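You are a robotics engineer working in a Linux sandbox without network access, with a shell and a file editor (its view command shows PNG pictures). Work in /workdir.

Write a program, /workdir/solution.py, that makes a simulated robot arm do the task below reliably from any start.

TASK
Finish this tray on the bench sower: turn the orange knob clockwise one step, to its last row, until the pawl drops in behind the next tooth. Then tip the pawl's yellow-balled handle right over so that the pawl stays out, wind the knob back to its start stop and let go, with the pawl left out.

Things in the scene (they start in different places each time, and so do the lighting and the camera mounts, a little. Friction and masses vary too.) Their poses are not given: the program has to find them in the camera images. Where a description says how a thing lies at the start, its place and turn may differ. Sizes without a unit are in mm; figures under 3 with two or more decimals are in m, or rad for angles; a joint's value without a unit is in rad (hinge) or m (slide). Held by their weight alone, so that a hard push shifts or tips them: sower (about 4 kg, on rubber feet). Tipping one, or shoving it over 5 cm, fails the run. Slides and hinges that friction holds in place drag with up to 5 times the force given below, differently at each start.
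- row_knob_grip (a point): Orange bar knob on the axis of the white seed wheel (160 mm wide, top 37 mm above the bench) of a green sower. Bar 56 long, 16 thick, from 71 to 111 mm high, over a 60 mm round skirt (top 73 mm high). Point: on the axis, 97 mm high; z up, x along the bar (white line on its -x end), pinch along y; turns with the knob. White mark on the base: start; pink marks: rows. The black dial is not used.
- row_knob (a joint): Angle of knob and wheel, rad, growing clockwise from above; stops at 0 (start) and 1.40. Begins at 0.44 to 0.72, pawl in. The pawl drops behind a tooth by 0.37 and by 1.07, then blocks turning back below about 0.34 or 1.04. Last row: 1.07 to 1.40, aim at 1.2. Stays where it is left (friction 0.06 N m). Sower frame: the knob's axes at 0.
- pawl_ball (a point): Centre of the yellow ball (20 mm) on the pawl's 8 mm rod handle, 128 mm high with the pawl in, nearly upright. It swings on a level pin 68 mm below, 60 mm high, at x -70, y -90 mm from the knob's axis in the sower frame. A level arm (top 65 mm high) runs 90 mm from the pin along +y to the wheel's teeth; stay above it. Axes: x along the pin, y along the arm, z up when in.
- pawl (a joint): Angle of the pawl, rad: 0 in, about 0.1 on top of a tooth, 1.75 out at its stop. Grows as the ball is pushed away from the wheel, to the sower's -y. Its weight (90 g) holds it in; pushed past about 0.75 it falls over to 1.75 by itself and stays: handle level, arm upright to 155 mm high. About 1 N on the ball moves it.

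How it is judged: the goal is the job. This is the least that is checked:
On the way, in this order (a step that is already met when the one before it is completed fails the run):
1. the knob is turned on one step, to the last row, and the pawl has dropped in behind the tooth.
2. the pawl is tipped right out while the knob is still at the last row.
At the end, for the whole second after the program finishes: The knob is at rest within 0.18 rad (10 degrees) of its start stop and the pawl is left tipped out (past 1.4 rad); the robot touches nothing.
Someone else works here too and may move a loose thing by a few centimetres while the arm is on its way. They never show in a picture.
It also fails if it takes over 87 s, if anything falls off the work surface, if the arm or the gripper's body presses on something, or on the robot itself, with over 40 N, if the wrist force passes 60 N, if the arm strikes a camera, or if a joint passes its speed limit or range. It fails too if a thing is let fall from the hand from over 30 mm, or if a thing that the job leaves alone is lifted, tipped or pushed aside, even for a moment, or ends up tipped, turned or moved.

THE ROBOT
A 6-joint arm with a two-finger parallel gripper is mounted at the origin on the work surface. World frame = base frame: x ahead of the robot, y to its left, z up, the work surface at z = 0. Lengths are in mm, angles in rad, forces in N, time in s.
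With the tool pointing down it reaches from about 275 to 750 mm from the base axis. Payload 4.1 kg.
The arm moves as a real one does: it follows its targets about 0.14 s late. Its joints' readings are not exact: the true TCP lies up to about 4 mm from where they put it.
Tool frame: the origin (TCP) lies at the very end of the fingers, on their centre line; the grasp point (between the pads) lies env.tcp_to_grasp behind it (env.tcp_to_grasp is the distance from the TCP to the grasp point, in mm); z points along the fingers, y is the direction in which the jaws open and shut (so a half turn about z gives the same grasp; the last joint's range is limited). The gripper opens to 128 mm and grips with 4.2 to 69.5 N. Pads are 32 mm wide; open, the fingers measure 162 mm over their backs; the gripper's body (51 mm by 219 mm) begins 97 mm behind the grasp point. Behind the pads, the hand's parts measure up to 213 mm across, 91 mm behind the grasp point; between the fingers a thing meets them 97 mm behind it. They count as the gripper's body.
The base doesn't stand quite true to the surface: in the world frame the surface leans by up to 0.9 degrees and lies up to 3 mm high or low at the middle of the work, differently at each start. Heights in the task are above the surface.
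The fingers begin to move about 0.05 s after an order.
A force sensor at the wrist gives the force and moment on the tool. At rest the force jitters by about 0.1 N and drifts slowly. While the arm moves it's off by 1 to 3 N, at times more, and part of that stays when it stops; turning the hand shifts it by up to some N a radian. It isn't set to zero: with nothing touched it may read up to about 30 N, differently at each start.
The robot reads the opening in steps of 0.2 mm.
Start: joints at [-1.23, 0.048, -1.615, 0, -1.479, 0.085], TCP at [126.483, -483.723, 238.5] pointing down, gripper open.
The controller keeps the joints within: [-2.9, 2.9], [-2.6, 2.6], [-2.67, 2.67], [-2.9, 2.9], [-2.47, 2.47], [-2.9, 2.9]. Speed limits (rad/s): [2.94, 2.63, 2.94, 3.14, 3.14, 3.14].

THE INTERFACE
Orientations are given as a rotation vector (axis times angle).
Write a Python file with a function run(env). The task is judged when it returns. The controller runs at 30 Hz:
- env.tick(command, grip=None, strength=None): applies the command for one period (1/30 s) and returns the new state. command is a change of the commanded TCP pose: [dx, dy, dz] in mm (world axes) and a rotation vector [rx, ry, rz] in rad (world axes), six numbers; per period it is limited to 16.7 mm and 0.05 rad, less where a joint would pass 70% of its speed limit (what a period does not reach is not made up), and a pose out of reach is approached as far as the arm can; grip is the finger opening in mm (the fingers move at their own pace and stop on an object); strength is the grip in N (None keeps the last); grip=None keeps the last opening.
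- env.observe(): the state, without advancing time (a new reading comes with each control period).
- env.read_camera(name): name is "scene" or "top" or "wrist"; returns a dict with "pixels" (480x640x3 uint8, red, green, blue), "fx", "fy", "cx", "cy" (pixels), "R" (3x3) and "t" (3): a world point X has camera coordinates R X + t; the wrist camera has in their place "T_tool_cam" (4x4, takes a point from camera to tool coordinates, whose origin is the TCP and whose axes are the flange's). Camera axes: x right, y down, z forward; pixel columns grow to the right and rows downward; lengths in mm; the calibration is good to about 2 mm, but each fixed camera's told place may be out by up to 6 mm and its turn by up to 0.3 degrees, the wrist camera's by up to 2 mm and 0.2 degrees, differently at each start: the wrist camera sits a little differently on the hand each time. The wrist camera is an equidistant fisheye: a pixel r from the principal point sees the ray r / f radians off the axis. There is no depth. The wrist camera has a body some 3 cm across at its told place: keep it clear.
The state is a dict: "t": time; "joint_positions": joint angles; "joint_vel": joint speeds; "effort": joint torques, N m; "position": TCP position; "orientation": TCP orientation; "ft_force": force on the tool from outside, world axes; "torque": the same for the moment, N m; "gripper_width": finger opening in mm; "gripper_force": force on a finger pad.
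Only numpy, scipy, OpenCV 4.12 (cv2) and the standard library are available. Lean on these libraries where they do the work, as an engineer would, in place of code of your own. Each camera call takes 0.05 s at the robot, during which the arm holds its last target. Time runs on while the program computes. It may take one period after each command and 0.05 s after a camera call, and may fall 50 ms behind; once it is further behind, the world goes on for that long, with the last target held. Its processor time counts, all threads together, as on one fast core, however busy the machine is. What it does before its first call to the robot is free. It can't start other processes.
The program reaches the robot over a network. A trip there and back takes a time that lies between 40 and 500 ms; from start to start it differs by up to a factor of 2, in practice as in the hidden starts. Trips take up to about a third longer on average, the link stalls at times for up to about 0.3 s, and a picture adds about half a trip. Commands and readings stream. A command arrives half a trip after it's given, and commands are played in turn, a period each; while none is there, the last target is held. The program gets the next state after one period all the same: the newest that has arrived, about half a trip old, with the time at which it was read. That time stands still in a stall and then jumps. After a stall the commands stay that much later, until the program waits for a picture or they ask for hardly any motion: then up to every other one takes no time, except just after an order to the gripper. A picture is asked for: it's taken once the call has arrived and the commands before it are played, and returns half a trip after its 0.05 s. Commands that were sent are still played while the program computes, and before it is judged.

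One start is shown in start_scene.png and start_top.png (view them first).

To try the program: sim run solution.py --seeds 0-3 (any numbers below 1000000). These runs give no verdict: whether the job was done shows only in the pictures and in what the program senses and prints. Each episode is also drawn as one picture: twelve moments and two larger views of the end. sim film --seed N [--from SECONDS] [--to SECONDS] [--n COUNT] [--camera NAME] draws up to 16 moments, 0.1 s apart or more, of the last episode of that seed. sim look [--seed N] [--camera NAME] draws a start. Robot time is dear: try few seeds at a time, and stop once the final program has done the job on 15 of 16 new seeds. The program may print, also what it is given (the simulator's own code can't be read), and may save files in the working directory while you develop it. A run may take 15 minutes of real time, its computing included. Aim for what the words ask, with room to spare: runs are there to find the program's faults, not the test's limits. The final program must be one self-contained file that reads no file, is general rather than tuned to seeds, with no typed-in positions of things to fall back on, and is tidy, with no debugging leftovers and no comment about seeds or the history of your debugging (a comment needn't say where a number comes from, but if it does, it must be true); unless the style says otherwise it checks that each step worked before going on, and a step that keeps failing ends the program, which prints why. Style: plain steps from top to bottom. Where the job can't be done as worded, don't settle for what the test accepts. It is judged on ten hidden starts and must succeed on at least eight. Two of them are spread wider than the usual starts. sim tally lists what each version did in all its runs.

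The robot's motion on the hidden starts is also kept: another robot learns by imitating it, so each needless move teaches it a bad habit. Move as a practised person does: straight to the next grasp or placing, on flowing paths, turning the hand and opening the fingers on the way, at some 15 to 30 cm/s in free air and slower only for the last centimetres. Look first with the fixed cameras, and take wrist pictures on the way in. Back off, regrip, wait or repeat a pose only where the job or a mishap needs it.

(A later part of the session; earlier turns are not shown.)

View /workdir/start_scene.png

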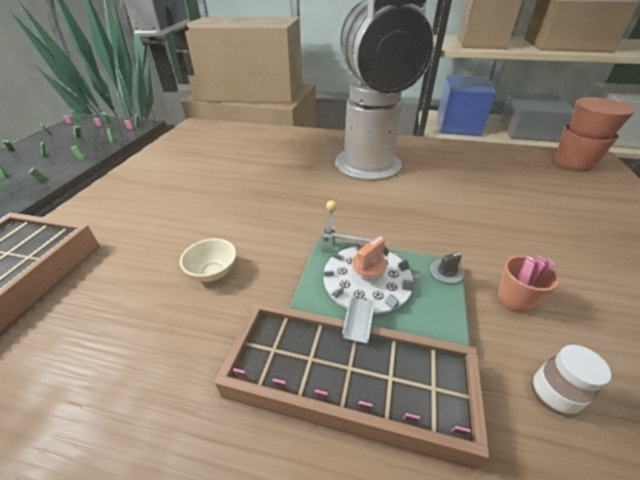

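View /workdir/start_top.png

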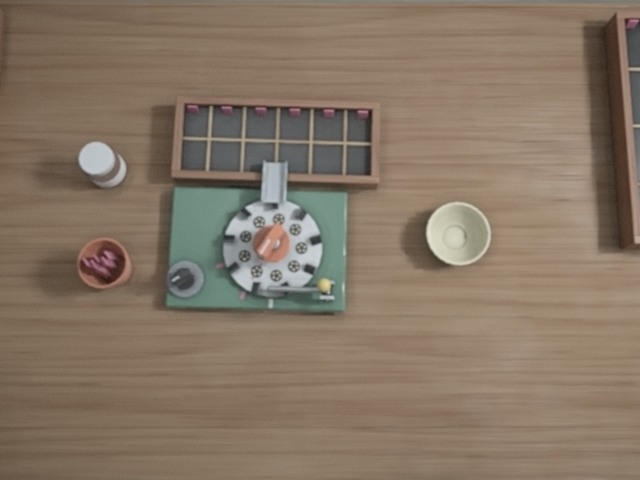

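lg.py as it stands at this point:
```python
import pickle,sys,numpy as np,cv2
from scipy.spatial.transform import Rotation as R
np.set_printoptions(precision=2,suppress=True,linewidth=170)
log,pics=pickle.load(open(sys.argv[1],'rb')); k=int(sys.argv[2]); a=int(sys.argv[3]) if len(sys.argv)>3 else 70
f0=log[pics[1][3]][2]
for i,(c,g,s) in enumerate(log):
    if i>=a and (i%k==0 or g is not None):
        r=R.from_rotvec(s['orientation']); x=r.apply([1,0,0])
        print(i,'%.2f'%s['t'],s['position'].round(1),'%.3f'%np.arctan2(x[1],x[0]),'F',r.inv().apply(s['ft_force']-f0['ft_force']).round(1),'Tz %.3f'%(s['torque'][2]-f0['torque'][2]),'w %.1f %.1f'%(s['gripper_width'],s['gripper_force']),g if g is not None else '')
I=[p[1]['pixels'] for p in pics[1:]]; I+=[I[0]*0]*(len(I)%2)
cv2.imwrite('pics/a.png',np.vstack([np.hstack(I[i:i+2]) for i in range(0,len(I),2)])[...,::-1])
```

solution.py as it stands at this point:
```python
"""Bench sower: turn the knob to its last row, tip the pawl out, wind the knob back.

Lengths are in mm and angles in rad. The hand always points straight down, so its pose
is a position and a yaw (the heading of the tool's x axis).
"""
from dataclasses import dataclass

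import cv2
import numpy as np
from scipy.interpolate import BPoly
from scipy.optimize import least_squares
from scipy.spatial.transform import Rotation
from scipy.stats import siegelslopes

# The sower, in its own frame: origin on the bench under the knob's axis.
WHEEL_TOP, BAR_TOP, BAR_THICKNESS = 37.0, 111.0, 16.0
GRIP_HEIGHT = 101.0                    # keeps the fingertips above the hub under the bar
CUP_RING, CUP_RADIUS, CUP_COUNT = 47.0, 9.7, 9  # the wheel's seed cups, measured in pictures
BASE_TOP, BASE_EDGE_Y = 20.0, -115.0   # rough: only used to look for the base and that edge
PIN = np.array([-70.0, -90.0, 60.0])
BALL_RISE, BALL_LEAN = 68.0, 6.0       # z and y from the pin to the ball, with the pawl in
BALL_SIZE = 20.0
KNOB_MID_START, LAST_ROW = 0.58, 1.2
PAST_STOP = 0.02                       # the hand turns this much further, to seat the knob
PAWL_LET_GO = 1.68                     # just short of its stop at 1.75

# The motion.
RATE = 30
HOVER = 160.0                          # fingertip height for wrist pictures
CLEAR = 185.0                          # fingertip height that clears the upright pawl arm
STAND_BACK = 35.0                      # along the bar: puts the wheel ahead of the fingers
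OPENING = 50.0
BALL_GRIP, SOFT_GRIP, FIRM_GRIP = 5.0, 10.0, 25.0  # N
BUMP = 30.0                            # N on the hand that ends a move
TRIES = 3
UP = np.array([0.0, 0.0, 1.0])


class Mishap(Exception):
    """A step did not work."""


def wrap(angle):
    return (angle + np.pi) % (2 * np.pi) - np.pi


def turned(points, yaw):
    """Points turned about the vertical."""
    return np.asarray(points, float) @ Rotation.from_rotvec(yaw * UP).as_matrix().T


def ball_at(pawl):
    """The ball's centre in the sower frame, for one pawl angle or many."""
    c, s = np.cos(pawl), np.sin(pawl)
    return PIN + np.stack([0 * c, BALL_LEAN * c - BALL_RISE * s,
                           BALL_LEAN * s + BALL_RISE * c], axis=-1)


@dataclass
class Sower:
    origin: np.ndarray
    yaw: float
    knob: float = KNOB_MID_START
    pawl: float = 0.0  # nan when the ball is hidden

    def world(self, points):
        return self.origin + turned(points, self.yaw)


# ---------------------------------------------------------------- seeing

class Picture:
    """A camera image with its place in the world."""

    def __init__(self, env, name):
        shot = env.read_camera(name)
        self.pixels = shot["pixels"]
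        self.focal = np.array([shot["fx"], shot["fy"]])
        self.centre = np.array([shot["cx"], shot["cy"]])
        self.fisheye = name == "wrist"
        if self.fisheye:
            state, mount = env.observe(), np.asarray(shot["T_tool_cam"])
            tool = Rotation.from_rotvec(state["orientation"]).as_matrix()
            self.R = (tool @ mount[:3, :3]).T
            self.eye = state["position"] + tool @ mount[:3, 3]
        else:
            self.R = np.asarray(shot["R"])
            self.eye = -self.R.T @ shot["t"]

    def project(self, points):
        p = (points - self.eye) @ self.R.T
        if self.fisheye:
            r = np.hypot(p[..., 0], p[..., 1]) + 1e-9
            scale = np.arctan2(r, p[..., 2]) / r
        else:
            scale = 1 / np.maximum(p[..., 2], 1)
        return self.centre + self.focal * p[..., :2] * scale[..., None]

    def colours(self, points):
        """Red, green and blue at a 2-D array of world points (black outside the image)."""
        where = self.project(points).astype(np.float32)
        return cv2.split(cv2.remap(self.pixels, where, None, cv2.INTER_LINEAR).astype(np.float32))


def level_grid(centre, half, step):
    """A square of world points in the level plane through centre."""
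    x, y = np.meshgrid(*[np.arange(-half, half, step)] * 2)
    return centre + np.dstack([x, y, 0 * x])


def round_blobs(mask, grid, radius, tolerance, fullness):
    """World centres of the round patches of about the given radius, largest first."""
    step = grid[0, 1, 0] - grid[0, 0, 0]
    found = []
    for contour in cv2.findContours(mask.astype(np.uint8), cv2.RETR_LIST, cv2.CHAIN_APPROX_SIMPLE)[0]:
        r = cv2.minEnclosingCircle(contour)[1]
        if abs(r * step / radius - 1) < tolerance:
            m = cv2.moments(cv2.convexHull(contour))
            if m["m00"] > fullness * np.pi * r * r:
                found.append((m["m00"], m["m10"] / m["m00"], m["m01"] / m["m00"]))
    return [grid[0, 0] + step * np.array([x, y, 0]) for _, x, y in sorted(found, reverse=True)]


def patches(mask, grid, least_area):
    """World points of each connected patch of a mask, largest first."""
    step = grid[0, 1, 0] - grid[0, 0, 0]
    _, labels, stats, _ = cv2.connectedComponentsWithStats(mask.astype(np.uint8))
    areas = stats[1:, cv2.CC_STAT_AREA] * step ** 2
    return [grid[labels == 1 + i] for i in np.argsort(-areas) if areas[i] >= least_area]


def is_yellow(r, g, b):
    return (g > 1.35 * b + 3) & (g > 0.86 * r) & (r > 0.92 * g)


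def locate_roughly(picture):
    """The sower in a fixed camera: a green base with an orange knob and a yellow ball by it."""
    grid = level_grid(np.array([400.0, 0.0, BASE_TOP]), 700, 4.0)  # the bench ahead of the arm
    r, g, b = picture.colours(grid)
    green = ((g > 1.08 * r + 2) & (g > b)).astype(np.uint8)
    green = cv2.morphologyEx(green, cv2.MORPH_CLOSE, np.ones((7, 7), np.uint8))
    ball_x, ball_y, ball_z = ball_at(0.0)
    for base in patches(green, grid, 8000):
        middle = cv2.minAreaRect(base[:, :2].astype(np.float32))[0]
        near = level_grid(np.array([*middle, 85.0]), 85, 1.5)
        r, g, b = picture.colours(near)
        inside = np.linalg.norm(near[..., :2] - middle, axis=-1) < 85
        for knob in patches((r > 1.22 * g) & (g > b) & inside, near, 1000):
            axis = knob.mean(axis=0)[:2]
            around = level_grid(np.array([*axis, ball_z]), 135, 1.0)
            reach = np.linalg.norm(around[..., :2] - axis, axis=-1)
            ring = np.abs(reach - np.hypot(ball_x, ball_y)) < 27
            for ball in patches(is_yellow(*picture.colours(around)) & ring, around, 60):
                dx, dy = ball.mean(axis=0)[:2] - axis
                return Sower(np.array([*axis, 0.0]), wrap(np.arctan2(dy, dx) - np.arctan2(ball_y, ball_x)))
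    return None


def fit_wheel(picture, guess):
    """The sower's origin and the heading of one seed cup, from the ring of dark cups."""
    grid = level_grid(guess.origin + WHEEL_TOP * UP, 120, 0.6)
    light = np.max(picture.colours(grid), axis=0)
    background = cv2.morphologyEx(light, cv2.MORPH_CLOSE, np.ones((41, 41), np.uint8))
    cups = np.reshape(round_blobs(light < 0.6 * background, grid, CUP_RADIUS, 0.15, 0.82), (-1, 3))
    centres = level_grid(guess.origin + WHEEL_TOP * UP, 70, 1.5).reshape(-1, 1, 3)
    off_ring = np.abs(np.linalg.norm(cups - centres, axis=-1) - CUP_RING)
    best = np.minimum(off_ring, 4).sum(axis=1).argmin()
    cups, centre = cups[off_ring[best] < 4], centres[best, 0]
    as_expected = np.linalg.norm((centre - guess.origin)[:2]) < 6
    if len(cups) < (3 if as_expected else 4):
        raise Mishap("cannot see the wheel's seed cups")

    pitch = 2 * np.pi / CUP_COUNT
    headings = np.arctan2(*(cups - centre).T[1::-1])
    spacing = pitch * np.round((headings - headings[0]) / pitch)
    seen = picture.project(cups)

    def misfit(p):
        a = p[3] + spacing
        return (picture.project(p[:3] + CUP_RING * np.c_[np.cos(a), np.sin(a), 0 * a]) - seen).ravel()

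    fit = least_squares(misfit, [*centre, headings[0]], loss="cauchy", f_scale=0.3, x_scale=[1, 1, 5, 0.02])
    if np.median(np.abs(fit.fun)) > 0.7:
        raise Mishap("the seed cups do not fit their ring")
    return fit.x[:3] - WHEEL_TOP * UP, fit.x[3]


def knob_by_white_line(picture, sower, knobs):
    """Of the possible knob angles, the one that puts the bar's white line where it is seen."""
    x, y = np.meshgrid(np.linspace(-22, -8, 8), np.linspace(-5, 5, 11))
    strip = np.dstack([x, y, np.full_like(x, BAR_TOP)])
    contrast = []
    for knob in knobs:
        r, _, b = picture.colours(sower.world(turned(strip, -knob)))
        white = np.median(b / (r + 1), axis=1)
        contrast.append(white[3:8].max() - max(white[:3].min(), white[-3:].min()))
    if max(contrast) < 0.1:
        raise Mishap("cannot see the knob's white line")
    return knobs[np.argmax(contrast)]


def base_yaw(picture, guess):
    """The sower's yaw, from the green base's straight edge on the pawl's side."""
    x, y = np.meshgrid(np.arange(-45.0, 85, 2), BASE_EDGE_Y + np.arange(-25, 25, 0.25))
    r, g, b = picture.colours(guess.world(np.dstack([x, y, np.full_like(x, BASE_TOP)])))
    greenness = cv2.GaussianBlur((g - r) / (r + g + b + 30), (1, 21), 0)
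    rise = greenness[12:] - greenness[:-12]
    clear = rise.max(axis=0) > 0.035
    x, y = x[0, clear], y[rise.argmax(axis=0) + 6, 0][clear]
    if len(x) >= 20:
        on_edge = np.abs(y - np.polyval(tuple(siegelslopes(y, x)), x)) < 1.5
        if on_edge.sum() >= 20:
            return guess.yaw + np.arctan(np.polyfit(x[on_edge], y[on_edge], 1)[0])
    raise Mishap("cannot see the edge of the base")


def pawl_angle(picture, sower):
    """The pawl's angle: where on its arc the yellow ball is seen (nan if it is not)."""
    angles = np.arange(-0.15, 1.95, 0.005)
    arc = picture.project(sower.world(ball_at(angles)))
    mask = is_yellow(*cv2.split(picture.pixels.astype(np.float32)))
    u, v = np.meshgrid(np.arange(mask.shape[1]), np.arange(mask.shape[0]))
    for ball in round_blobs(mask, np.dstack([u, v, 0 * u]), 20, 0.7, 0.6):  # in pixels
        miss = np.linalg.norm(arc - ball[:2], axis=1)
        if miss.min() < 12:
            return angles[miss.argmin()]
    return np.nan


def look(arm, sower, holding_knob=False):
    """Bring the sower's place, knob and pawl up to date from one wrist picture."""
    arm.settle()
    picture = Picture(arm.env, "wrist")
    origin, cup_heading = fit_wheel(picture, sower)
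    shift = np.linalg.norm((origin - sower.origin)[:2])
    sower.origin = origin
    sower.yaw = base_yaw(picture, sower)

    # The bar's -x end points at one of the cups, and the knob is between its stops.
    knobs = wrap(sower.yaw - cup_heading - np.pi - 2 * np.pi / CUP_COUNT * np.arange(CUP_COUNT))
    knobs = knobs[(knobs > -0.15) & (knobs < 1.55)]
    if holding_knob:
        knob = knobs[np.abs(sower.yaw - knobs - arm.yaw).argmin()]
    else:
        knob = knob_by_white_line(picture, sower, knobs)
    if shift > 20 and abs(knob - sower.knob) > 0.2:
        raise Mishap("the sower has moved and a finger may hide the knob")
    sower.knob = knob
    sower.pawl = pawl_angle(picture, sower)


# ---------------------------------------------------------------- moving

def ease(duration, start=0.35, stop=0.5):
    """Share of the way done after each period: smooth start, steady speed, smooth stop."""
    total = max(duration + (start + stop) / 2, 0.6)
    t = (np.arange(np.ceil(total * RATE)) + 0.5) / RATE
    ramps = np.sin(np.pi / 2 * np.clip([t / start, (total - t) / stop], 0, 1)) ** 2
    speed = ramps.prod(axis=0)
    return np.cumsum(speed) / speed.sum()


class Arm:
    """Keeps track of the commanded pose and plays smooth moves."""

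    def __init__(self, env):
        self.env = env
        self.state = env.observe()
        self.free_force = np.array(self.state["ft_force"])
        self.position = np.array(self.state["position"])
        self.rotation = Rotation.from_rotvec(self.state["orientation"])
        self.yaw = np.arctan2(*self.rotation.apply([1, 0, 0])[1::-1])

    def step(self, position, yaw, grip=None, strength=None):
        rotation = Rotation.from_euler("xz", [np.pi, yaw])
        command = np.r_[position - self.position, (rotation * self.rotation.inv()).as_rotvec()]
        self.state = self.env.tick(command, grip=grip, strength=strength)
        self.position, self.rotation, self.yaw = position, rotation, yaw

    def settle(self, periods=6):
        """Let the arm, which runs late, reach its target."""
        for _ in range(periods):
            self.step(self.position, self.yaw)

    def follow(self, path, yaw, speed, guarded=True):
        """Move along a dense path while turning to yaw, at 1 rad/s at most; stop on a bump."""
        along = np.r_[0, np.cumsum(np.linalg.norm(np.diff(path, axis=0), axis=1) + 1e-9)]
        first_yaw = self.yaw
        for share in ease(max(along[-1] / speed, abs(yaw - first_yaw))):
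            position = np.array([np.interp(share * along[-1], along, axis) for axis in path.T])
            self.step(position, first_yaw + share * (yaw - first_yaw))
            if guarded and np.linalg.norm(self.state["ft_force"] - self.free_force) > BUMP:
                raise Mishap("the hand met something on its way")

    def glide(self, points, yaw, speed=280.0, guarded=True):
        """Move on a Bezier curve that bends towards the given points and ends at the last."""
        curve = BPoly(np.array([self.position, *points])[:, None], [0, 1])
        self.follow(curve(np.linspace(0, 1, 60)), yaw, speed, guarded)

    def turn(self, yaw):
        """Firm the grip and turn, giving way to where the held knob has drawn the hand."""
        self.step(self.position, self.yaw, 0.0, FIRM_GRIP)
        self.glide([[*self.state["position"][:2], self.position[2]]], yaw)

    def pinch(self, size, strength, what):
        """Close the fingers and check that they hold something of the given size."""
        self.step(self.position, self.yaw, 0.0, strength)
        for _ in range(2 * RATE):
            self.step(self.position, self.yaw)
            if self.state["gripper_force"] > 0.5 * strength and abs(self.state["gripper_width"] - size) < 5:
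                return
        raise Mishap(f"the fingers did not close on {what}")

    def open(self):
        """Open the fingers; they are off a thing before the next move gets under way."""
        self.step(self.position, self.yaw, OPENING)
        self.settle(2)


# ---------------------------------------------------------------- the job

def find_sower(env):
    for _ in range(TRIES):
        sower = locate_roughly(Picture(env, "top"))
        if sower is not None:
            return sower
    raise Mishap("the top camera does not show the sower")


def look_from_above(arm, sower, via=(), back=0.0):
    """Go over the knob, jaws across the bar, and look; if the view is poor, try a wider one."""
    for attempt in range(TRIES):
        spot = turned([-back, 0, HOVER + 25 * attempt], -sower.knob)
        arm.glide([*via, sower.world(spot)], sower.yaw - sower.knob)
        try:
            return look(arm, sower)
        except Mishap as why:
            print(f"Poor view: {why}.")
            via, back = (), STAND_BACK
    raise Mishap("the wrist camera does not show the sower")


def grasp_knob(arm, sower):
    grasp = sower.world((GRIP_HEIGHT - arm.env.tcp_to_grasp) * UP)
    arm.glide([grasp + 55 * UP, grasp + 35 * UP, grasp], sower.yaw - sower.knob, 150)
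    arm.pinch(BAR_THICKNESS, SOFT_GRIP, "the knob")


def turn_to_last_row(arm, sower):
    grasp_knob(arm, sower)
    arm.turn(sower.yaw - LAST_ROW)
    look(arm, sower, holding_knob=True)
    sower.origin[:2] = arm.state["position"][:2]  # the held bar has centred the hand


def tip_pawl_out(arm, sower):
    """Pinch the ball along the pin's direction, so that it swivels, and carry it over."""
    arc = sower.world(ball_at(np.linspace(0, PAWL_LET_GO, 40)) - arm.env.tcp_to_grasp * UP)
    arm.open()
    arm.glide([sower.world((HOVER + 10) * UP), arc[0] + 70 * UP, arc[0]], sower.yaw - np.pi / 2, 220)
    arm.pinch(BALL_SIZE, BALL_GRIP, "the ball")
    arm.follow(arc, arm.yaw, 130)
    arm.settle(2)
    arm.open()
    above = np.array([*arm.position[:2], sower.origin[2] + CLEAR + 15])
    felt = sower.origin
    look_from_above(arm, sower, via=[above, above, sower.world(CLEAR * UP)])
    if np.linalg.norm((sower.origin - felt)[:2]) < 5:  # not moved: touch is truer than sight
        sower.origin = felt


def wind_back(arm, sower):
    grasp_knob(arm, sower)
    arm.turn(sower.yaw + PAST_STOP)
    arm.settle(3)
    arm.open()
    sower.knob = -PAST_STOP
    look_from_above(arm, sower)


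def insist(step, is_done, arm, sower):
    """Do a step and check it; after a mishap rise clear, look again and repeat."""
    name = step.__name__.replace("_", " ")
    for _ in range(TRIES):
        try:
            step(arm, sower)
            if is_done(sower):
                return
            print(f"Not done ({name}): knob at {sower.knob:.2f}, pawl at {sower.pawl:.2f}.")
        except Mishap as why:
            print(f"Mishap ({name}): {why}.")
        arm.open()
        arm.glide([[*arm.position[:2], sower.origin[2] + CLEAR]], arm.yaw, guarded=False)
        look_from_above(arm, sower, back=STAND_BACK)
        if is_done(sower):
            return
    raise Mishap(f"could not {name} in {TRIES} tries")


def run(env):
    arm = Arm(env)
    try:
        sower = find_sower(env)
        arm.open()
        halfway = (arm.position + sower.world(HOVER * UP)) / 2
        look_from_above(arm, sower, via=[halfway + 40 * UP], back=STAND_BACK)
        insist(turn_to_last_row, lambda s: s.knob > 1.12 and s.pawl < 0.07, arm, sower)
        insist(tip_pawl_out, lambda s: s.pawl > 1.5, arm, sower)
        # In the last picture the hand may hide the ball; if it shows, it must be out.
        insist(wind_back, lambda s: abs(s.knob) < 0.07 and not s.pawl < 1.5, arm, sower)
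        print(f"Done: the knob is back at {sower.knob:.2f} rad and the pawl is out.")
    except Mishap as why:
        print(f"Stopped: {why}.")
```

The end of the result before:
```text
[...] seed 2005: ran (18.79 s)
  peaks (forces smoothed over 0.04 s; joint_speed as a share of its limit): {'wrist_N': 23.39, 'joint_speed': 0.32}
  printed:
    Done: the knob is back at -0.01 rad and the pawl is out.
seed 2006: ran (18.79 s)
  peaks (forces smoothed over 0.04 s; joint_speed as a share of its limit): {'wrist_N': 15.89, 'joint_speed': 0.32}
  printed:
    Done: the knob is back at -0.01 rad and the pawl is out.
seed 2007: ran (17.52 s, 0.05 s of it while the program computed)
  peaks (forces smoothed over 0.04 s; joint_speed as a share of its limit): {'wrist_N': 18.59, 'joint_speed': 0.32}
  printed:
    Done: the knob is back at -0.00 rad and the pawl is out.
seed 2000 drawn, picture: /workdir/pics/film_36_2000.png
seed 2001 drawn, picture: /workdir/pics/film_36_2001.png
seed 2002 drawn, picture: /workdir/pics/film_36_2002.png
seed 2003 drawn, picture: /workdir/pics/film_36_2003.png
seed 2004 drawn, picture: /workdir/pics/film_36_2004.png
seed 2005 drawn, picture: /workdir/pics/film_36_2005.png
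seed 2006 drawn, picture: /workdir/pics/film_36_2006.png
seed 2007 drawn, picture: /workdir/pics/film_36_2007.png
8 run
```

```bash
cd /workdir; cat solution.py tail.py > dev.py; for s in 2003 2005; do sim run dev.py --seeds $s | tee o.txt | grep t=; python3 lg.py $(grep -o 'data/r.*pkl' o.txt) 5 100 | awk -F'[][]' '{split($4,a," "); if (a[1]^2+a[2]^2+a[3]^2>50 || $0 ~ / 0.0$/) print}'; done
```

```text
       t=3.5 [468.3, -4.5, -3.0] moved [5.6, -5.2, -3.0] yaw 0.575 (-0.003) knob 0.517 pawl -0.015
       t=6.8 [467.2, -4.7, -3.6] moved [-1.1, -0.2, -0.7] yaw 0.576 (+0.001) knob 1.197 pawl -0.015
       t=12.3 [467.5, -4.9, -3.0] moved [-1.1, 0.3, 0.7] yaw 0.577 (+0.002) knob 1.200 pawl 1.755
       t=16.8 [466.6, -4.6, -4.1] moved [-2.0, 0.5, -0.5] yaw 0.577 (-0.000) knob -0.005 pawl 1.740
116 4.53 [468.   -5.  110.3] 0.041 F [ 0.4 -1.   1.5] Tz 0.009 w 49.9 0.0 0.0
133 5.10 [468.8  -3.9  88. ] 0.057 F [-2.2 -5.4 -4.5] Tz -0.022 w 16.0 10.0 0.0
135 5.14 [468.9  -4.   88. ] 0.057 F [-3.1 -7.3 -3.9] Tz -0.022 w 16.0 10.0 
140 5.32 [468.9  -4.   88. ] 0.057 F [-3.1 -7.4 -5.7] Tz -0.024 w 16.0 10.0 
145 5.52 [468.9  -4.   88. ] 0.057 F [-3.1 -6.8 -6. ] Tz -0.056 w 16.0 25.0 
150 5.68 [468.9  -4.   88. ] 0.027 F [-3.3 -5.7 -5.7] Tz 0.093 w 16.0 25.0 
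155 5.84 [468.9  -4.2  88. ] -0.081 F [-4.2 -4.3 -5. ] Tz 0.092 w 16.0 25.0 
160 5.97 [468.8  -4.4  88. ] -0.199 F [-5.3 -2.9 -6.1] Tz 0.144 w 15.9 25.0 
165 6.15 [468.7  -4.8  88. ] -0.380 F [-6.7  1.7 -7.4] Tz 0.101 w 15.9 25.0 
170 6.34 [468.6  -5.1  88. ] -0.540 F [-6.8  4.5 -7.8] Tz 0.067 w 15.9 25.0 
174 6.84 [468.5  -5.2  88. ] -0.625 F [-5.7  5.5 -8.3] Tz 0.085 w 15.9 25.0 50.0
175 6.88 [468.5  -5.2  88. ] -0.625 F [-5.9  5.4 -8.3] Tz 0.072 w 15.9 25.0 
180 7.06 [468.5  -5.2  88. ] -0.625 F [-5.8  5.4 -8.3] Tz 0.081 w 15.9 25.0 
215 8.21 [ 459.5 -108.1  141.2] -0.944 F [0.1 0.1 0.6] Tz -0.024 w 49.9 0.0 0.0
230 8.71 [ 455.3 -114.1  114.1] -0.993 F [ 1.3 10.2  5.6] Tz 0.023 w 20.1 5.0 
235 8.89 [ 455.  -114.2  114. ] -0.993 F [1.6 9.9 2.9] Tz 0.020 w 19.6 5.0 
240 9.05 [ 455.  -114.2  114. ] -0.994 F [1.2 9.9 2.8] Tz 0.019 w 19.6 5.0 
245 9.22 [ 457.  -117.6  114.4] -0.993 F [-1.3  8.5  6.2] Tz -0.001 w 19.5 5.0 
250 9.39 [ 465.9 -131.2  113.4] -0.993 F [-1.   9.7 -0.1] Tz -0.009 w 19.5 5.0 
255 9.55 [ 477.2 -147.6  106. ] -0.994 F [ 1.7  9.9 -1.3] Tz 0.012 w 20.6 5.0 
260 9.71 [ 485.8 -161.2   92.8] -0.995 F [ 1.6  9.6 -1.2] Tz 0.010 w 20.4 5.0 
265 9.89 [ 492.5 -171.9   72.8] -0.995 F [ 1.2  9.1 -0.9] Tz 0.018 w 19.8 5.0 
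270 10.06 [ 494.8 -175.9   54.9] -0.995 F [0.3 7.9 0.1] Tz 0.007 w 19.5 5.0 
271 10.09 [ 495.  -176.1   52.2] -0.995 F [0.3 7.8 0.3] Tz 0.001 w 19.5 5.0 50.0
275 10.20 [ 495.1 -176.3   46.4] -0.995 F [0.8 8.  0.5] Tz -0.007 w 19.5 5.0 
351 13.18 [466.7  -5.7 105.1] -0.623 F [0.  0.2 1.2] Tz -0.034 w 49.9 0.0 0.0
365 13.66 [469.2  -5.7  87. ] -0.623 F [-0.4  8.7 -1.4] Tz -0.029 w 16.0 10.1 
366 13.70 [469.2  -5.7  87. ] -0.623 F [-1.4  0.6 -0.1] Tz -0.053 w 16.0 10.0 0.0
385 14.32 [469.3  -5.6  87. ] -0.533 F [-1.5 -3.5 -6.2] Tz -0.129 w 15.9 25.0 
390 14.48 [469.5  -5.3  86.9] -0.396 F [-1.6 -5.6 -8. ] Tz -0.132 w 15.9 25.0 
395 14.66 [469.6  -4.8  86.9] -0.227 F [-0.8 -9.3 -9.2] Tz -0.134 w 15.9 25.1 
400 14.82 [469.7  -4.4  86.9] -0.069 F [ -0.4 -12.6  -8.6] Tz -0.133 w 16.0 25.1 
405 14.94 [469.7  -4.1  86.9] 0.055 F [  1.6 -14.5  -5.5] Tz -0.154 w 16.0 25.1 
410 15.17 [469.7  -3.4  86.9] 0.280 F [  3.6 -17.6  -7.8] Tz -0.132 w 16.0 25.1 
415 15.32 [469.6  -3.   86.9] 0.425 F [  5.7 -19.3  -8.4] Tz -0.119 w 16.0 25.1 
420 15.48 [469.4  -2.8  86.8] 0.542 F [  7.7 -20.8 -10.1] Tz -0.110 w 16.0 25.1 50.0
425 15.61 [469.4  -2.7  86.8] 0.582 F [  8.7 -21.1 -10.8] Tz -0.135 w 16.0 25.1 
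       t=3.9 [571.7, 33.7, 2.3] moved [2.9, -6.0, 2.3] yaw 0.522 (+0.000) knob 0.661 pawl 0.000
       t=7.1 [568.8, 32.9, 1.9] moved [-2.9, -0.9, -0.5] yaw 0.525 (+0.002) knob 1.198 pawl 0.000
       t=12.7 [569.3, 32.3, 2.2] moved [-2.4, -1.1, 0.3] yaw 0.525 (+0.000) knob 1.198 pawl 1.760
       t=17.4 [571.2, 34.6, 1.4] moved [-0.5, 1.2, -0.5] yaw 0.521 (-0.003) knob -0.006 pawl 1.755
125 4.97 [570.   33.5 108.1] -0.121 F [-0.3  0.1  0.3] Tz -0.007 w 49.9 0.0 0.0
141 5.50 [572.1  34.6  92.8] -0.139 F [-3.  -4.3 -2.7] Tz -0.054 w 16.0 10.0 0.0
145 5.60 [572.1  34.6  92.8] -0.139 F [-3.  -4.7 -5. ] Tz -0.049 w 16.0 10.0 
150 5.80 [572.1  34.6  92.8] -0.139 F [-3.2 -4.7 -5.9] Tz -0.078 w 15.9 25.0 
155 5.90 [572.1  34.6  92.8] -0.139 F [-3.2 -4.8 -5.3] Tz -0.067 w 15.9 25.0 
170 6.47 [571.7  33.4  92.8] -0.490 F [-2.3  5.1 -6.3] Tz 0.122 w 16.0 25.1 
175 6.47 [571.7  33.4  92.8] -0.497 F [-2.3  5.  -6.3] Tz 0.123 w 16.0 25.1 
177 7.07 [571.3  32.9  92.8] -0.677 F [-0.8  9.8 -7.9] Tz 0.132 w 16.0 25.1 50.0
180 7.25 [571.3  32.9  92.8] -0.678 F [-0.9  9.7 -8.1] Tz 0.137 w 16.0 25.1 
185 7.46 [571.3  32.9  92.8] -0.678 F [-0.9  9.7 -8. ] Tz 0.133 w 16.0 25.1 
218 8.55 [558.  -63.8 152.7] -0.980 F [ 1.5  0.8 -2.3] Tz 0.011 w 49.9 0.0 0.0
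235 9.11 [552.1 -74.3 118.7] -1.045 F [ 2.7 10.   7.1] Tz 0.088 w 23.1 5.0 
240 9.29 [551.9 -74.4 118.6] -1.045 F [2.6 9.9 4.8] Tz 0.089 w 22.8 5.0 
245 9.41 [551.9 -74.4 118.5] -1.045 F [2.7 9.9 4.9] Tz 0.077 w 22.8 5.0 
250 9.63 [553.1 -77.8 118.9] -1.044 F [-1.1  9.9  9.1] Tz 0.039 w 21.4 5.0 
255 9.78 [561.  -90.1 118.4] -1.044 F [-1.2 10.2  3.8] Tz 0.030 w 23.1 5.0 
260 9.96 [ 572.3 -108.6  110.9] -1.045 F [-0.4  9.9 -1.6] Tz 0.048 w 24.3 5.0 
265 10.11 [ 580.  -122.    98.6] -1.046 F [ 1.5 11.3 -1. ] Tz 0.072 w 23.9 5.0 
270 10.27 [ 585.7 -132.2   81.7] -1.046 F [-0.2 10.2 -0.8] Tz 0.063 w 23.2 5.0 
275 10.44 [ 588.5 -137.7   62.1] -1.047 F [ 0.4 10.3  0.9] Tz 0.056 w 22.1 5.0 50.0
280 10.62 [ 588.3 -138.5   50.6] -1.046 F [1.3 9.6 0.9] Tz 0.067 w 20.7 5.0 
355 13.57 [569.9  33.2 110.2] -0.673 F [-0.   0.8  0.7] Tz -0.006 w 49.9 0.0 0.0
373 14.17 [571.7  32.6  92.2] -0.672 F [-1.6  2.2 -4.6] Tz 0.049 w 16.2 10.0 0.0
385 14.57 [571.7  32.7  92.2] -0.672 F [ 2.   5.7 -5.4] Tz 0.080 w 16.0 25.0 
390 14.75 [571.7  32.8  92.1] -0.654 F [ 1.6  5.7 -5.9] Tz -0.073 w 16.0 25.0 
395 14.86 [571.9  32.9  92.1] -0.600 F [ 0.9  3.5 -6.4] Tz -0.090 w 16.0 25.0 
400 15.05 [572.2  33.5  92.1] -0.433 F [-0.1 -1.1 -8.6] Tz -0.111 w 16.0 25.0 
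405 15.24 [572.5  34.2  92.1] -0.244 F [-1.1 -5.1 -8.6] Tz -0.124 w 16.0 25.0 
410 15.42 [572.7  34.9  92.1] -0.069 F [ 0.4 -9.5 -7.8] Tz -0.149 w 15.9 25.0 
415 15.57 [572.7  35.5  92.1] 0.081 F [  1.  -12.5  -8. ] Tz -0.155 w 15.9 25.0 
420 15.76 [572.6  36.3  92.1] 0.272 F [  3.3 -16.1 -10.5] Tz -0.172 w 15.9 25.0 
425 15.93 [572.4  36.8  92. ] 0.423 F [  4.8 -19.4 -11.7] Tz -0.172 w 15.9 25.0 
427 15.99 [572.3  37.   92. ] 0.469 F [  5.8 -19.4 -11.6] Tz -0.173 w 15.9 25.0 50.0
430 16.09 [572.2  37.2  92. ] 0.514 F [  5.6 -19.1 -11.7] Tz -0.154 w 15.9 25.0 
435 16.22 [572.2  37.2  92. ] 0.536 F [  7.6 -17.7  -9.3] Tz -0.763 w 16.0 25.2
```

```bash
cd /workdir; python3 - <<'E'
s=open('solution.py').read()
def sub(a,b):
    global s
    assert s.count(a)==1,a; s=s.replace(a,b)
sub('''        """Firm the grip and turn, giving way to where the held knob has drawn the hand."""
        self.step(self.position, self.yaw, 0.0, FIRM_GRIP)
        self.glide([[*self.state["position"][:2], self.position[2]]], yaw)
''','''        """Firm the grip and turn, giving way sideways so that the knob's axis guides the hand."""
        self.step(self.position, self.yaw, 0.0, FIRM_GRIP)
        first_yaw = self.yaw
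        for share in ease(abs(yaw - first_yaw)):
            give = GIVE / RATE * self.checked_push() * [1, 1, 0]
            self.step(self.position + give, first_yaw + share * (yaw - first_yaw))
''')
sub('''            if guarded and np.linalg.norm(self.state["ft_force"] - self.free_force) > BUMP:
                raise Mishap("the hand met something on its way")
''','''            if guarded:
                self.checked_push()
''')
sub('''    def follow(self''','''    def zero_force(self):
        self.free_force = np.array(self.env.observe()["ft_force"])

    def checked_push(self):
        """The force on the hand from outside; a mishap if it is too large."""
        push = self.state["ft_force"] - self.free_force
        if np.linalg.norm(push) > BUMP:
            raise Mishap("the hand met something on its way")
        return push

    def follow(self''')
sub('''        self.free_force = np.array(self.state["ft_force"])
''','''        self.zero_force()
''')
sub("            return look(arm, sower)\n","            look(arm, sower)\n            arm.zero_force()\n            return\n")
sub("TRIES = 3\n","GIVE = 0.22                            # mm/s per N; low, as the force readings come late\nTRIES = 3\n")
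sub('''    sower.origin[:2] = arm.state["position"][:2]  # the held bar has centred the hand
''','''    # The picture and the hand on the knob both tell where its axis is: take their mean.
    sower.origin[:2] = (sower.origin[:2] + arm.state["position"][:2]) / 2
''')
sub('''    felt = sower.origin
''','''    known = sower.origin
''')
sub('''(sower.origin - felt)[:2]) < 5:  # not moved: touch is truer than sight
        sower.origin = felt''','''(sower.origin - known)[:2]) < 5:  # not moved: keep the closer measurement
        sower.origin = known''')
open('solution.py','w').write(s)
E
cat solution.py tail.py > dev.py; for s in 2003 2005; do sim run dev.py --seeds $s | tee o.txt | grep -E "t=|peaks|Done|Mis"; python3 lg.py $(grep -o 'data/r.*pkl' o.txt) 8 100 | awk -F'[][]' '{split($4,a," "); if (a[1]^2+a[2]^2+a[3]^2>50) print}'; done
```

```text
  peaks (forces smoothed over 0.04 s; joint_speed as a share of its limit): {'wrist_N': 15.3, 'joint_speed': 0.32}
       t=3.5 [468.3, -4.5, -3.0] moved [5.6, -5.2, -3.0] yaw 0.575 (-0.003) knob 0.517 pawl -0.015
       t=6.8 [467.2, -4.7, -3.7] moved [-1.1, -0.2, -0.7] yaw 0.576 (+0.001) knob 1.197 pawl -0.015
       t=12.3 [467.5, -4.9, -3.1] moved [-0.4, -0.0, 0.6] yaw 0.578 (+0.002) knob 1.200 pawl 1.755
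       t=16.8 [466.6, -4.8, -4.3] moved [-1.3, 0.1, -0.6] yaw 0.577 (-0.001) knob -0.005 pawl 1.735
    Done: the knob is back at -0.01 rad and the pawl is out.
133 5.10 [468.8  -3.9  88. ] 0.057 F [-2.2 -5.4 -4.5] Tz -0.022 w 16.0 10.0 0.0
136 5.17 [468.9  -4.   88. ] 0.057 F [-3.1 -7.2 -4.9] Tz -0.028 w 16.0 10.0 
144 5.48 [468.9  -4.   88. ] 0.057 F [-3.2 -6.8 -6.1] Tz -0.059 w 16.0 25.0 
152 5.75 [468.9  -4.1  88. ] -0.009 F [-3.7 -4.7 -5.3] Tz 0.099 w 16.0 25.0 
168 6.23 [468.7  -4.9  88. ] -0.457 F [-3.7  4.4 -5.9] Tz 0.091 w 15.9 25.0 
174 6.84 [468.5  -5.1  88. ] -0.625 F [ 2.6  5.1 -4.8] Tz 0.080 w 15.9 25.0 50.0
176 6.91 [468.5  -5.1  88. ] -0.625 F [ 2.4  5.1 -4.8] Tz 0.070 w 15.9 25.0 
232 8.78 [ 454.4 -113.8  114. ] -0.993 F [1.6 6.8 3.4] Tz 0.012 w 19.5 5.0 
240 9.05 [ 454.5 -113.8  114. ] -0.993 F [1.1 6.8 3.5] Tz 0.001 w 19.3 5.0 
248 9.32 [ 460.8 -123.6  114.4] -0.992 F [-0.6  7.7  4. ] Tz -0.017 w 19.5 5.0 
256 9.58 [ 478.5 -150.5  103.5] -0.995 F [ 1.6 10.4 -1. ] Tz -0.003 w 19.6 5.0 
264 9.86 [ 491.1 -170.2   76.7] -0.995 F [ 0.6  7.9 -1.3] Tz -0.011 w 19.5 5.0 
392 14.56 [468.9  -4.8  86.9] -0.324 F [-0.8 -8.  -5.9] Tz -0.123 w 15.9 25.0 
400 14.82 [469.   -4.3  86.9] -0.068 F [ 0.6 -9.8 -9.3] Tz -0.119 w 15.9 25.1 
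408 15.05 [469.   -3.8  86.9] 0.165 F [ 4.  -9.6 -9.5] Tz -0.107 w 16.0 25.1 
416 15.35 [468.8  -3.2  86.8] 0.455 F [  3.3 -10.1 -10.8] Tz -0.086 w 16.0 25.1 
420 15.48 [468.7  -3.   86.8] 0.543 F [ 3.2 -8.4 -9.8] Tz -0.075 w 16.0 25.1 50.0
424 15.61 [468.7  -2.8  86.8] 0.582 F [  2.2  -5.9 -10.2] Tz -0.229 w 16.0 25.1 
  peaks (forces smoothed over 0.04 s; joint_speed as a share of its limit): {'wrist_N': 15.12, 'joint_speed': 0.32}
       t=3.9 [571.7, 33.7, 2.3] moved [2.9, -6.0, 2.3] yaw 0.522 (+0.000) knob 0.661 pawl 0.000
       t=7.1 [568.7, 32.9, 1.8] moved [-2.9, -0.8, -0.6] yaw 0.524 (+0.002) knob 1.198 pawl 0.000
       t=12.7 [569.2, 32.4, 2.0] moved [-1.0, -0.8, 0.2] yaw 0.525 (+0.001) knob 1.196 pawl 1.765
       t=17.4 [571.2, 34.3, 1.4] moved [1.0, 1.2, -0.3] yaw 0.521 (-0.004) knob -0.006 pawl 1.750
    Done: the knob is back at -0.01 rad and the pawl is out.
152 5.83 [572.1  34.6  92.8] -0.139 F [-3.3 -4.7 -5.7] Tz -0.077 w 15.9 25.0 
177 7.07 [571.3  32.9  92.8] -0.677 F [ 0.5  8.4 -7.6] Tz 0.125 w 16.0 25.1 50.0
184 7.42 [571.3  32.9  92.8] -0.678 F [ 0.5  8.4 -7.8] Tz 0.129 w 16.0 25.1 
232 9.03 [551.6 -74.2 118.5] -1.045 F [ 0.4 12.5  0.8] Tz 0.061 w 22.3 6.6 
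240 9.29 [550.5 -74.7 118.6] -1.045 F [ 2.5 10.   3.8] Tz 0.080 w 19.9 5.0 
248 9.53 [550.4 -75.1 118.6] -1.046 F [-0.7  9.3  5.2] Tz 0.042 w 19.5 5.1 
256 9.82 [561.7 -93.9 117.6] -1.044 F [-0.7 11.5  1.5] Tz 0.038 w 20.6 5.0 
264 10.09 [ 577.7 -121.   100.1] -1.047 F [ 1.2 11.1 -1.7] Tz 0.064 w 21.0 5.0 
272 10.37 [ 586.1 -136.4   69.8] -1.047 F [ 0.3 11.5  0.6] Tz 0.044 w 19.5 5.0 
275 10.44 [ 587.  -137.9   62. ] -1.047 F [-0.2  8.9  1.1] Tz 0.042 w 19.5 5.0 50.0
400 15.05 [571.2  33.7  92. ] -0.431 F [-0.7 -6.8 -6.1] Tz -0.127 w 16.0 25.0 
408 15.36 [571.5  34.6  92. ] -0.125 F [ 1.  -9.6 -6.2] Tz -0.151 w 16.0 24.9 
416 15.62 [571.5  35.5  92. ] 0.134 F [  3.2 -12.   -7.2] Tz -0.155 w 15.9 25.0 
424 15.89 [571.3  36.3  92. ] 0.399 F [  4.3 -12.8  -7.5] Tz -0.143 w 15.9 25.0 
427 15.99 [571.2  36.5  92. ] 0.471 F [  4.7 -12.   -7.1] Tz -0.134 w 15.9 25.0 50.0
432 16.16 [571.1  36.7  92. ] 0.530 F [ 3.6 -7.7 -5.6] Tz -0.603 w 16.0 25.0
```

```bash
cd /workdir; sim run solution.py --seeds 3000-3015 | grep -v -E "printed:|drawn"; python3 - <<'E'
import cv2,glob,numpy as np
T=[cv2.imread(glob.glob(f'pics/film_*_{s}.png')[0])[675:,:600] for s in range(3000,3016)]
T=[cv2.resize(t[120:330,130:480],None,fx=1.35,fy=1.35) for t in T]
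cv2.imwrite('pics/a.png',np.vstack([np.hstack(T[i:i+4]) for i in range(0,16,4)]))
cv2.imwrite('pics/b.png',cv2.imread(glob.glob('pics/film_*_3005.png')[0]))
E
sim tally
```

View /workdir/pics/a.png

View /workdir/pics/b.png

```text
seed 3000: ran (17.61 s)
  peaks (forces smoothed over 0.04 s; joint_speed as a share of its limit): {'wrist_N': 22.34, 'joint_speed': 0.32}
    Done: the knob is back at -0.02 rad and the pawl is out.
seed 3001: ran (17.73 s)
  peaks (forces smoothed over 0.04 s; joint_speed as a share of its limit): {'wrist_N': 9.77, 'joint_speed': 0.32}
    Done: the knob is back at -0.01 rad and the pawl is out.
seed 3002: ran (18.15 s)
  peaks (forces smoothed over 0.04 s; joint_speed as a share of its limit): {'wrist_N': 13.39, 'joint_speed': 0.32}
    Done: the knob is back at -0.01 rad and the pawl is out.
seed 3003: ran (18.64 s, 0.05 s of it while the program computed)
  peaks (forces smoothed over 0.04 s; joint_speed as a share of its limit): {'wrist_N': 10.68, 'joint_speed': 0.32}
    Done: the knob is back at -0.00 rad and the pawl is out.
seed 3004: ran (18.31 s)
  peaks (forces smoothed over 0.04 s; joint_speed as a share of its limit): {'wrist_N': 16.22, 'joint_speed': 0.32}
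    Done: the knob is back at -0.01 rad and the pawl is out.
seed 3005: ran (17.93 s)
  peaks (forces smoothed over 0.04 s; joint_speed as a share of its limit): {'wrist_N': 10.92, 'joint_speed': 0.32}
    Done: the knob is back at -0.00 rad and the pawl is out.
seed 3006: ran (17.9 s, 0.05 s of it while the program computed)
  peaks (forces smoothed over 0.04 s; joint_speed as a share of its limit): {'wrist_N': 15.02, 'joint_speed': 0.32}
    Done: the knob is back at -0.01 rad and the pawl is out.
seed 3007: ran (19.17 s)
  peaks (forces smoothed over 0.04 s; joint_speed as a share of its limit): {'wrist_N': 18.45, 'joint_speed': 0.32}
    Done: the knob is back at -0.01 rad and the pawl is out.
seed 3008: ran (18.97 s)
  peaks (forces smoothed over 0.04 s; joint_speed as a share of its limit): {'wrist_N': 13.58, 'joint_speed': 0.32}
    Done: the knob is back at -0.01 rad and the pawl is out.
seed 3009: ran (18.57 s)
  peaks (forces smoothed over 0.04 s; joint_speed as a share of its limit): {'wrist_N': 7.64, 'joint_speed': 0.32}
    Done: the knob is back at -0.01 rad and the pawl is out.
seed 3010: ran (18.25 s)
  peaks (forces smoothed over 0.04 s; joint_speed as a share of its limit): {'wrist_N': 17.99, 'joint_speed': 0.32}
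    Done: the knob is back at 0.00 rad and the pawl is out.
seed 3011: ran (17.32 s)
  peaks (forces smoothed over 0.04 s; joint_speed as a share of its limit): {'wrist_N': 19.0, 'joint_speed': 0.32}
    Done: the knob is back at -0.00 rad and the pawl is out.
seed 3012: ran (18.6 s, 0.12 s of it while the program computed)
  peaks (forces smoothed over 0.04 s; joint_speed as a share of its limit): {'wrist_N': 16.11, 'joint_speed': 0.32}
    Done: the knob is back at -0.00 rad and the pawl is out.
seed 3013: ran (18.34 s)
  peaks (forces smoothed over 0.04 s; joint_speed as a share of its limit): {'wrist_N': 9.52, 'joint_speed': 0.32}
    Done: the knob is back at -0.00 rad and the pawl is out.
seed 3014: ran (18.64 s)
  peaks (forces smoothed over 0.04 s; joint_speed as a share of its limit): {'wrist_N': 10.33, 'joint_speed': 0.32}
    Done: the knob is back at 0.01 rad and the pawl is out.
seed 3015: ran (17.82 s)
  peaks (forces smoothed over 0.04 s; joint_speed as a share of its limit): {'wrist_N': 10.16, 'joint_speed': 0.32}
    Done: the knob is back at -0.01 rad and the pawl is out.
16 run
versions 1-5: 19 runs
version 6, devf.py: 1 runs, on seeds 11; peak wrist force 8 N, highest fall 0 mm, largest shift of a thing to be left alone 0 mm
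version 7, devf.py: 1 runs, on seeds 12; peak wrist force 11 N, highest fall 0 mm, largest shift of a thing to be left alone 0 mm
version 8, devf.py: 1 runs, on seeds 13; peak wrist force 61 N, highest fall 0 mm, largest shift of a thing to be left alone 0 mm
version 9, devf.py: 1 runs, on seeds 10; peak wrist force 12 N, highest fall 0 mm, largest shift of a thing to be left alone 0 mm
version 10, devf.py: 1 runs, on seeds 13; peak wrist force 13 N, highest fall 0 mm, largest shift of a thing to be left alone 0 mm
version 11, devf.py: 1 runs, on seeds 14; peak wrist force 16 N, highest fall 0 mm, largest shift of a thing to be left alone 0 mm
version 12, devf.py: 1 runs, on seeds 15; peak wrist force 24 N, highest fall 0 mm, largest shift of a thing to be left alone 0 mm
version 13, dev.py: 2 runs, on seeds 14-15; peak wrist force 18 N, highest fall 0 mm, largest shift of a thing to be left alone 0 mm
version 14, solution.py: 8 runs, on seeds 2000-2007; peak wrist force 25 N, highest fall 0 mm, largest shift of a thing to be left alone 0 mm
version 15, dev.py: 2 runs, on seeds 2003,2005; peak wrist force 25 N, highest fall 0 mm, largest shift of a thing to be left alone 0 mm
version 16, dev.py: 2 runs, on seeds 2003,2005; peak wrist force 15 N, highest fall 0 mm, largest shift of a thing to be left alone 0 mm
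version 17, solution.py as it stands: 16 runs, on seeds 3000-3015; peak wrist force 22 N, highest fall 0 mm, largest shift of a thing to be left alone 0 mm
```

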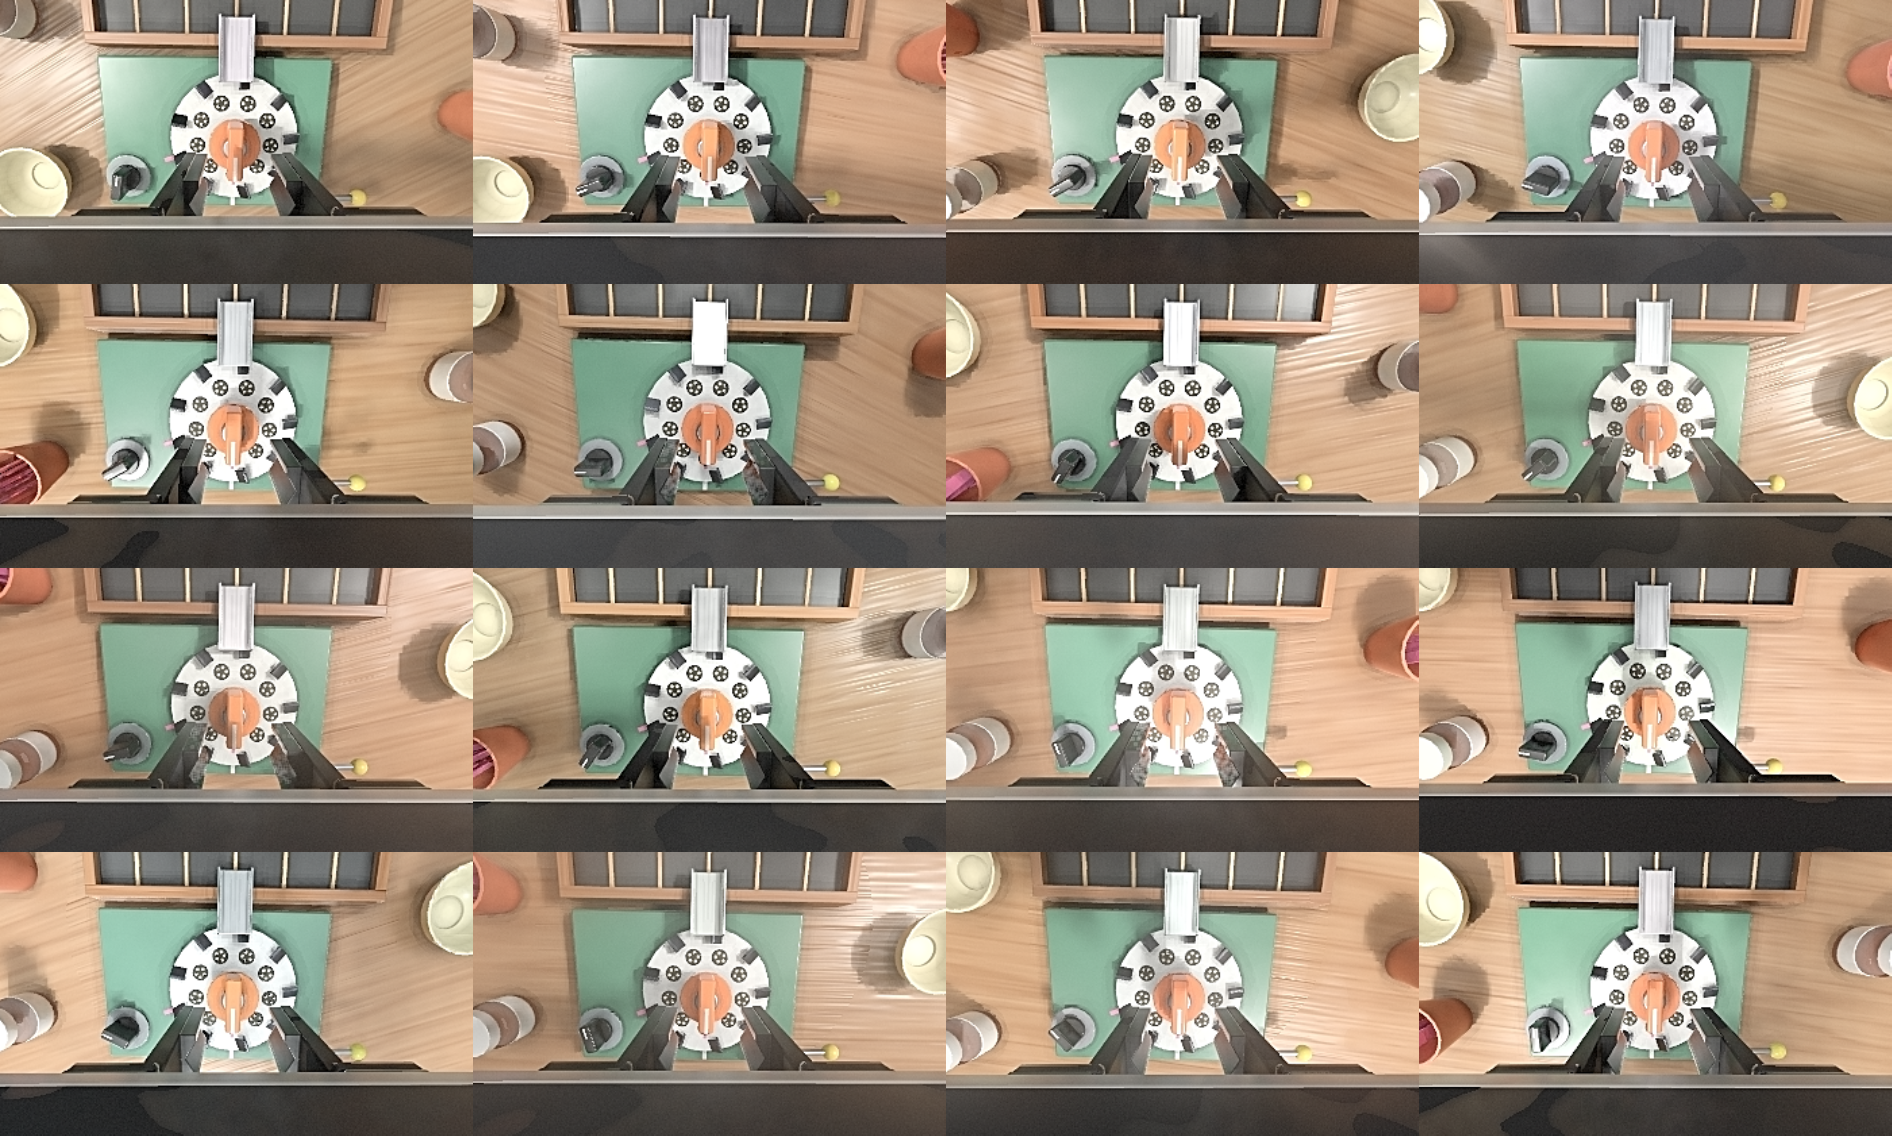

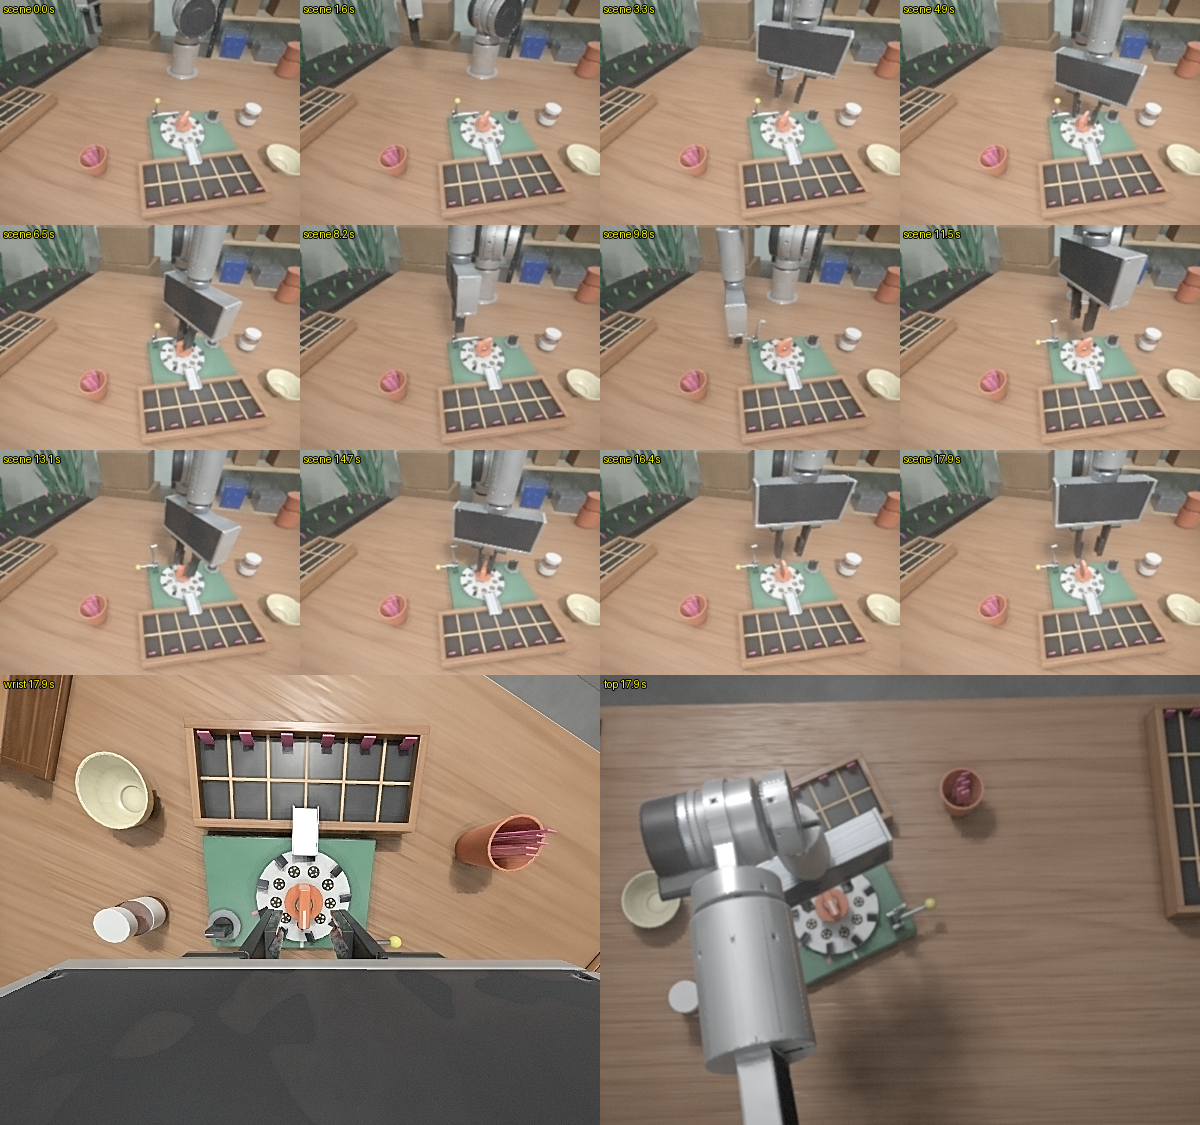

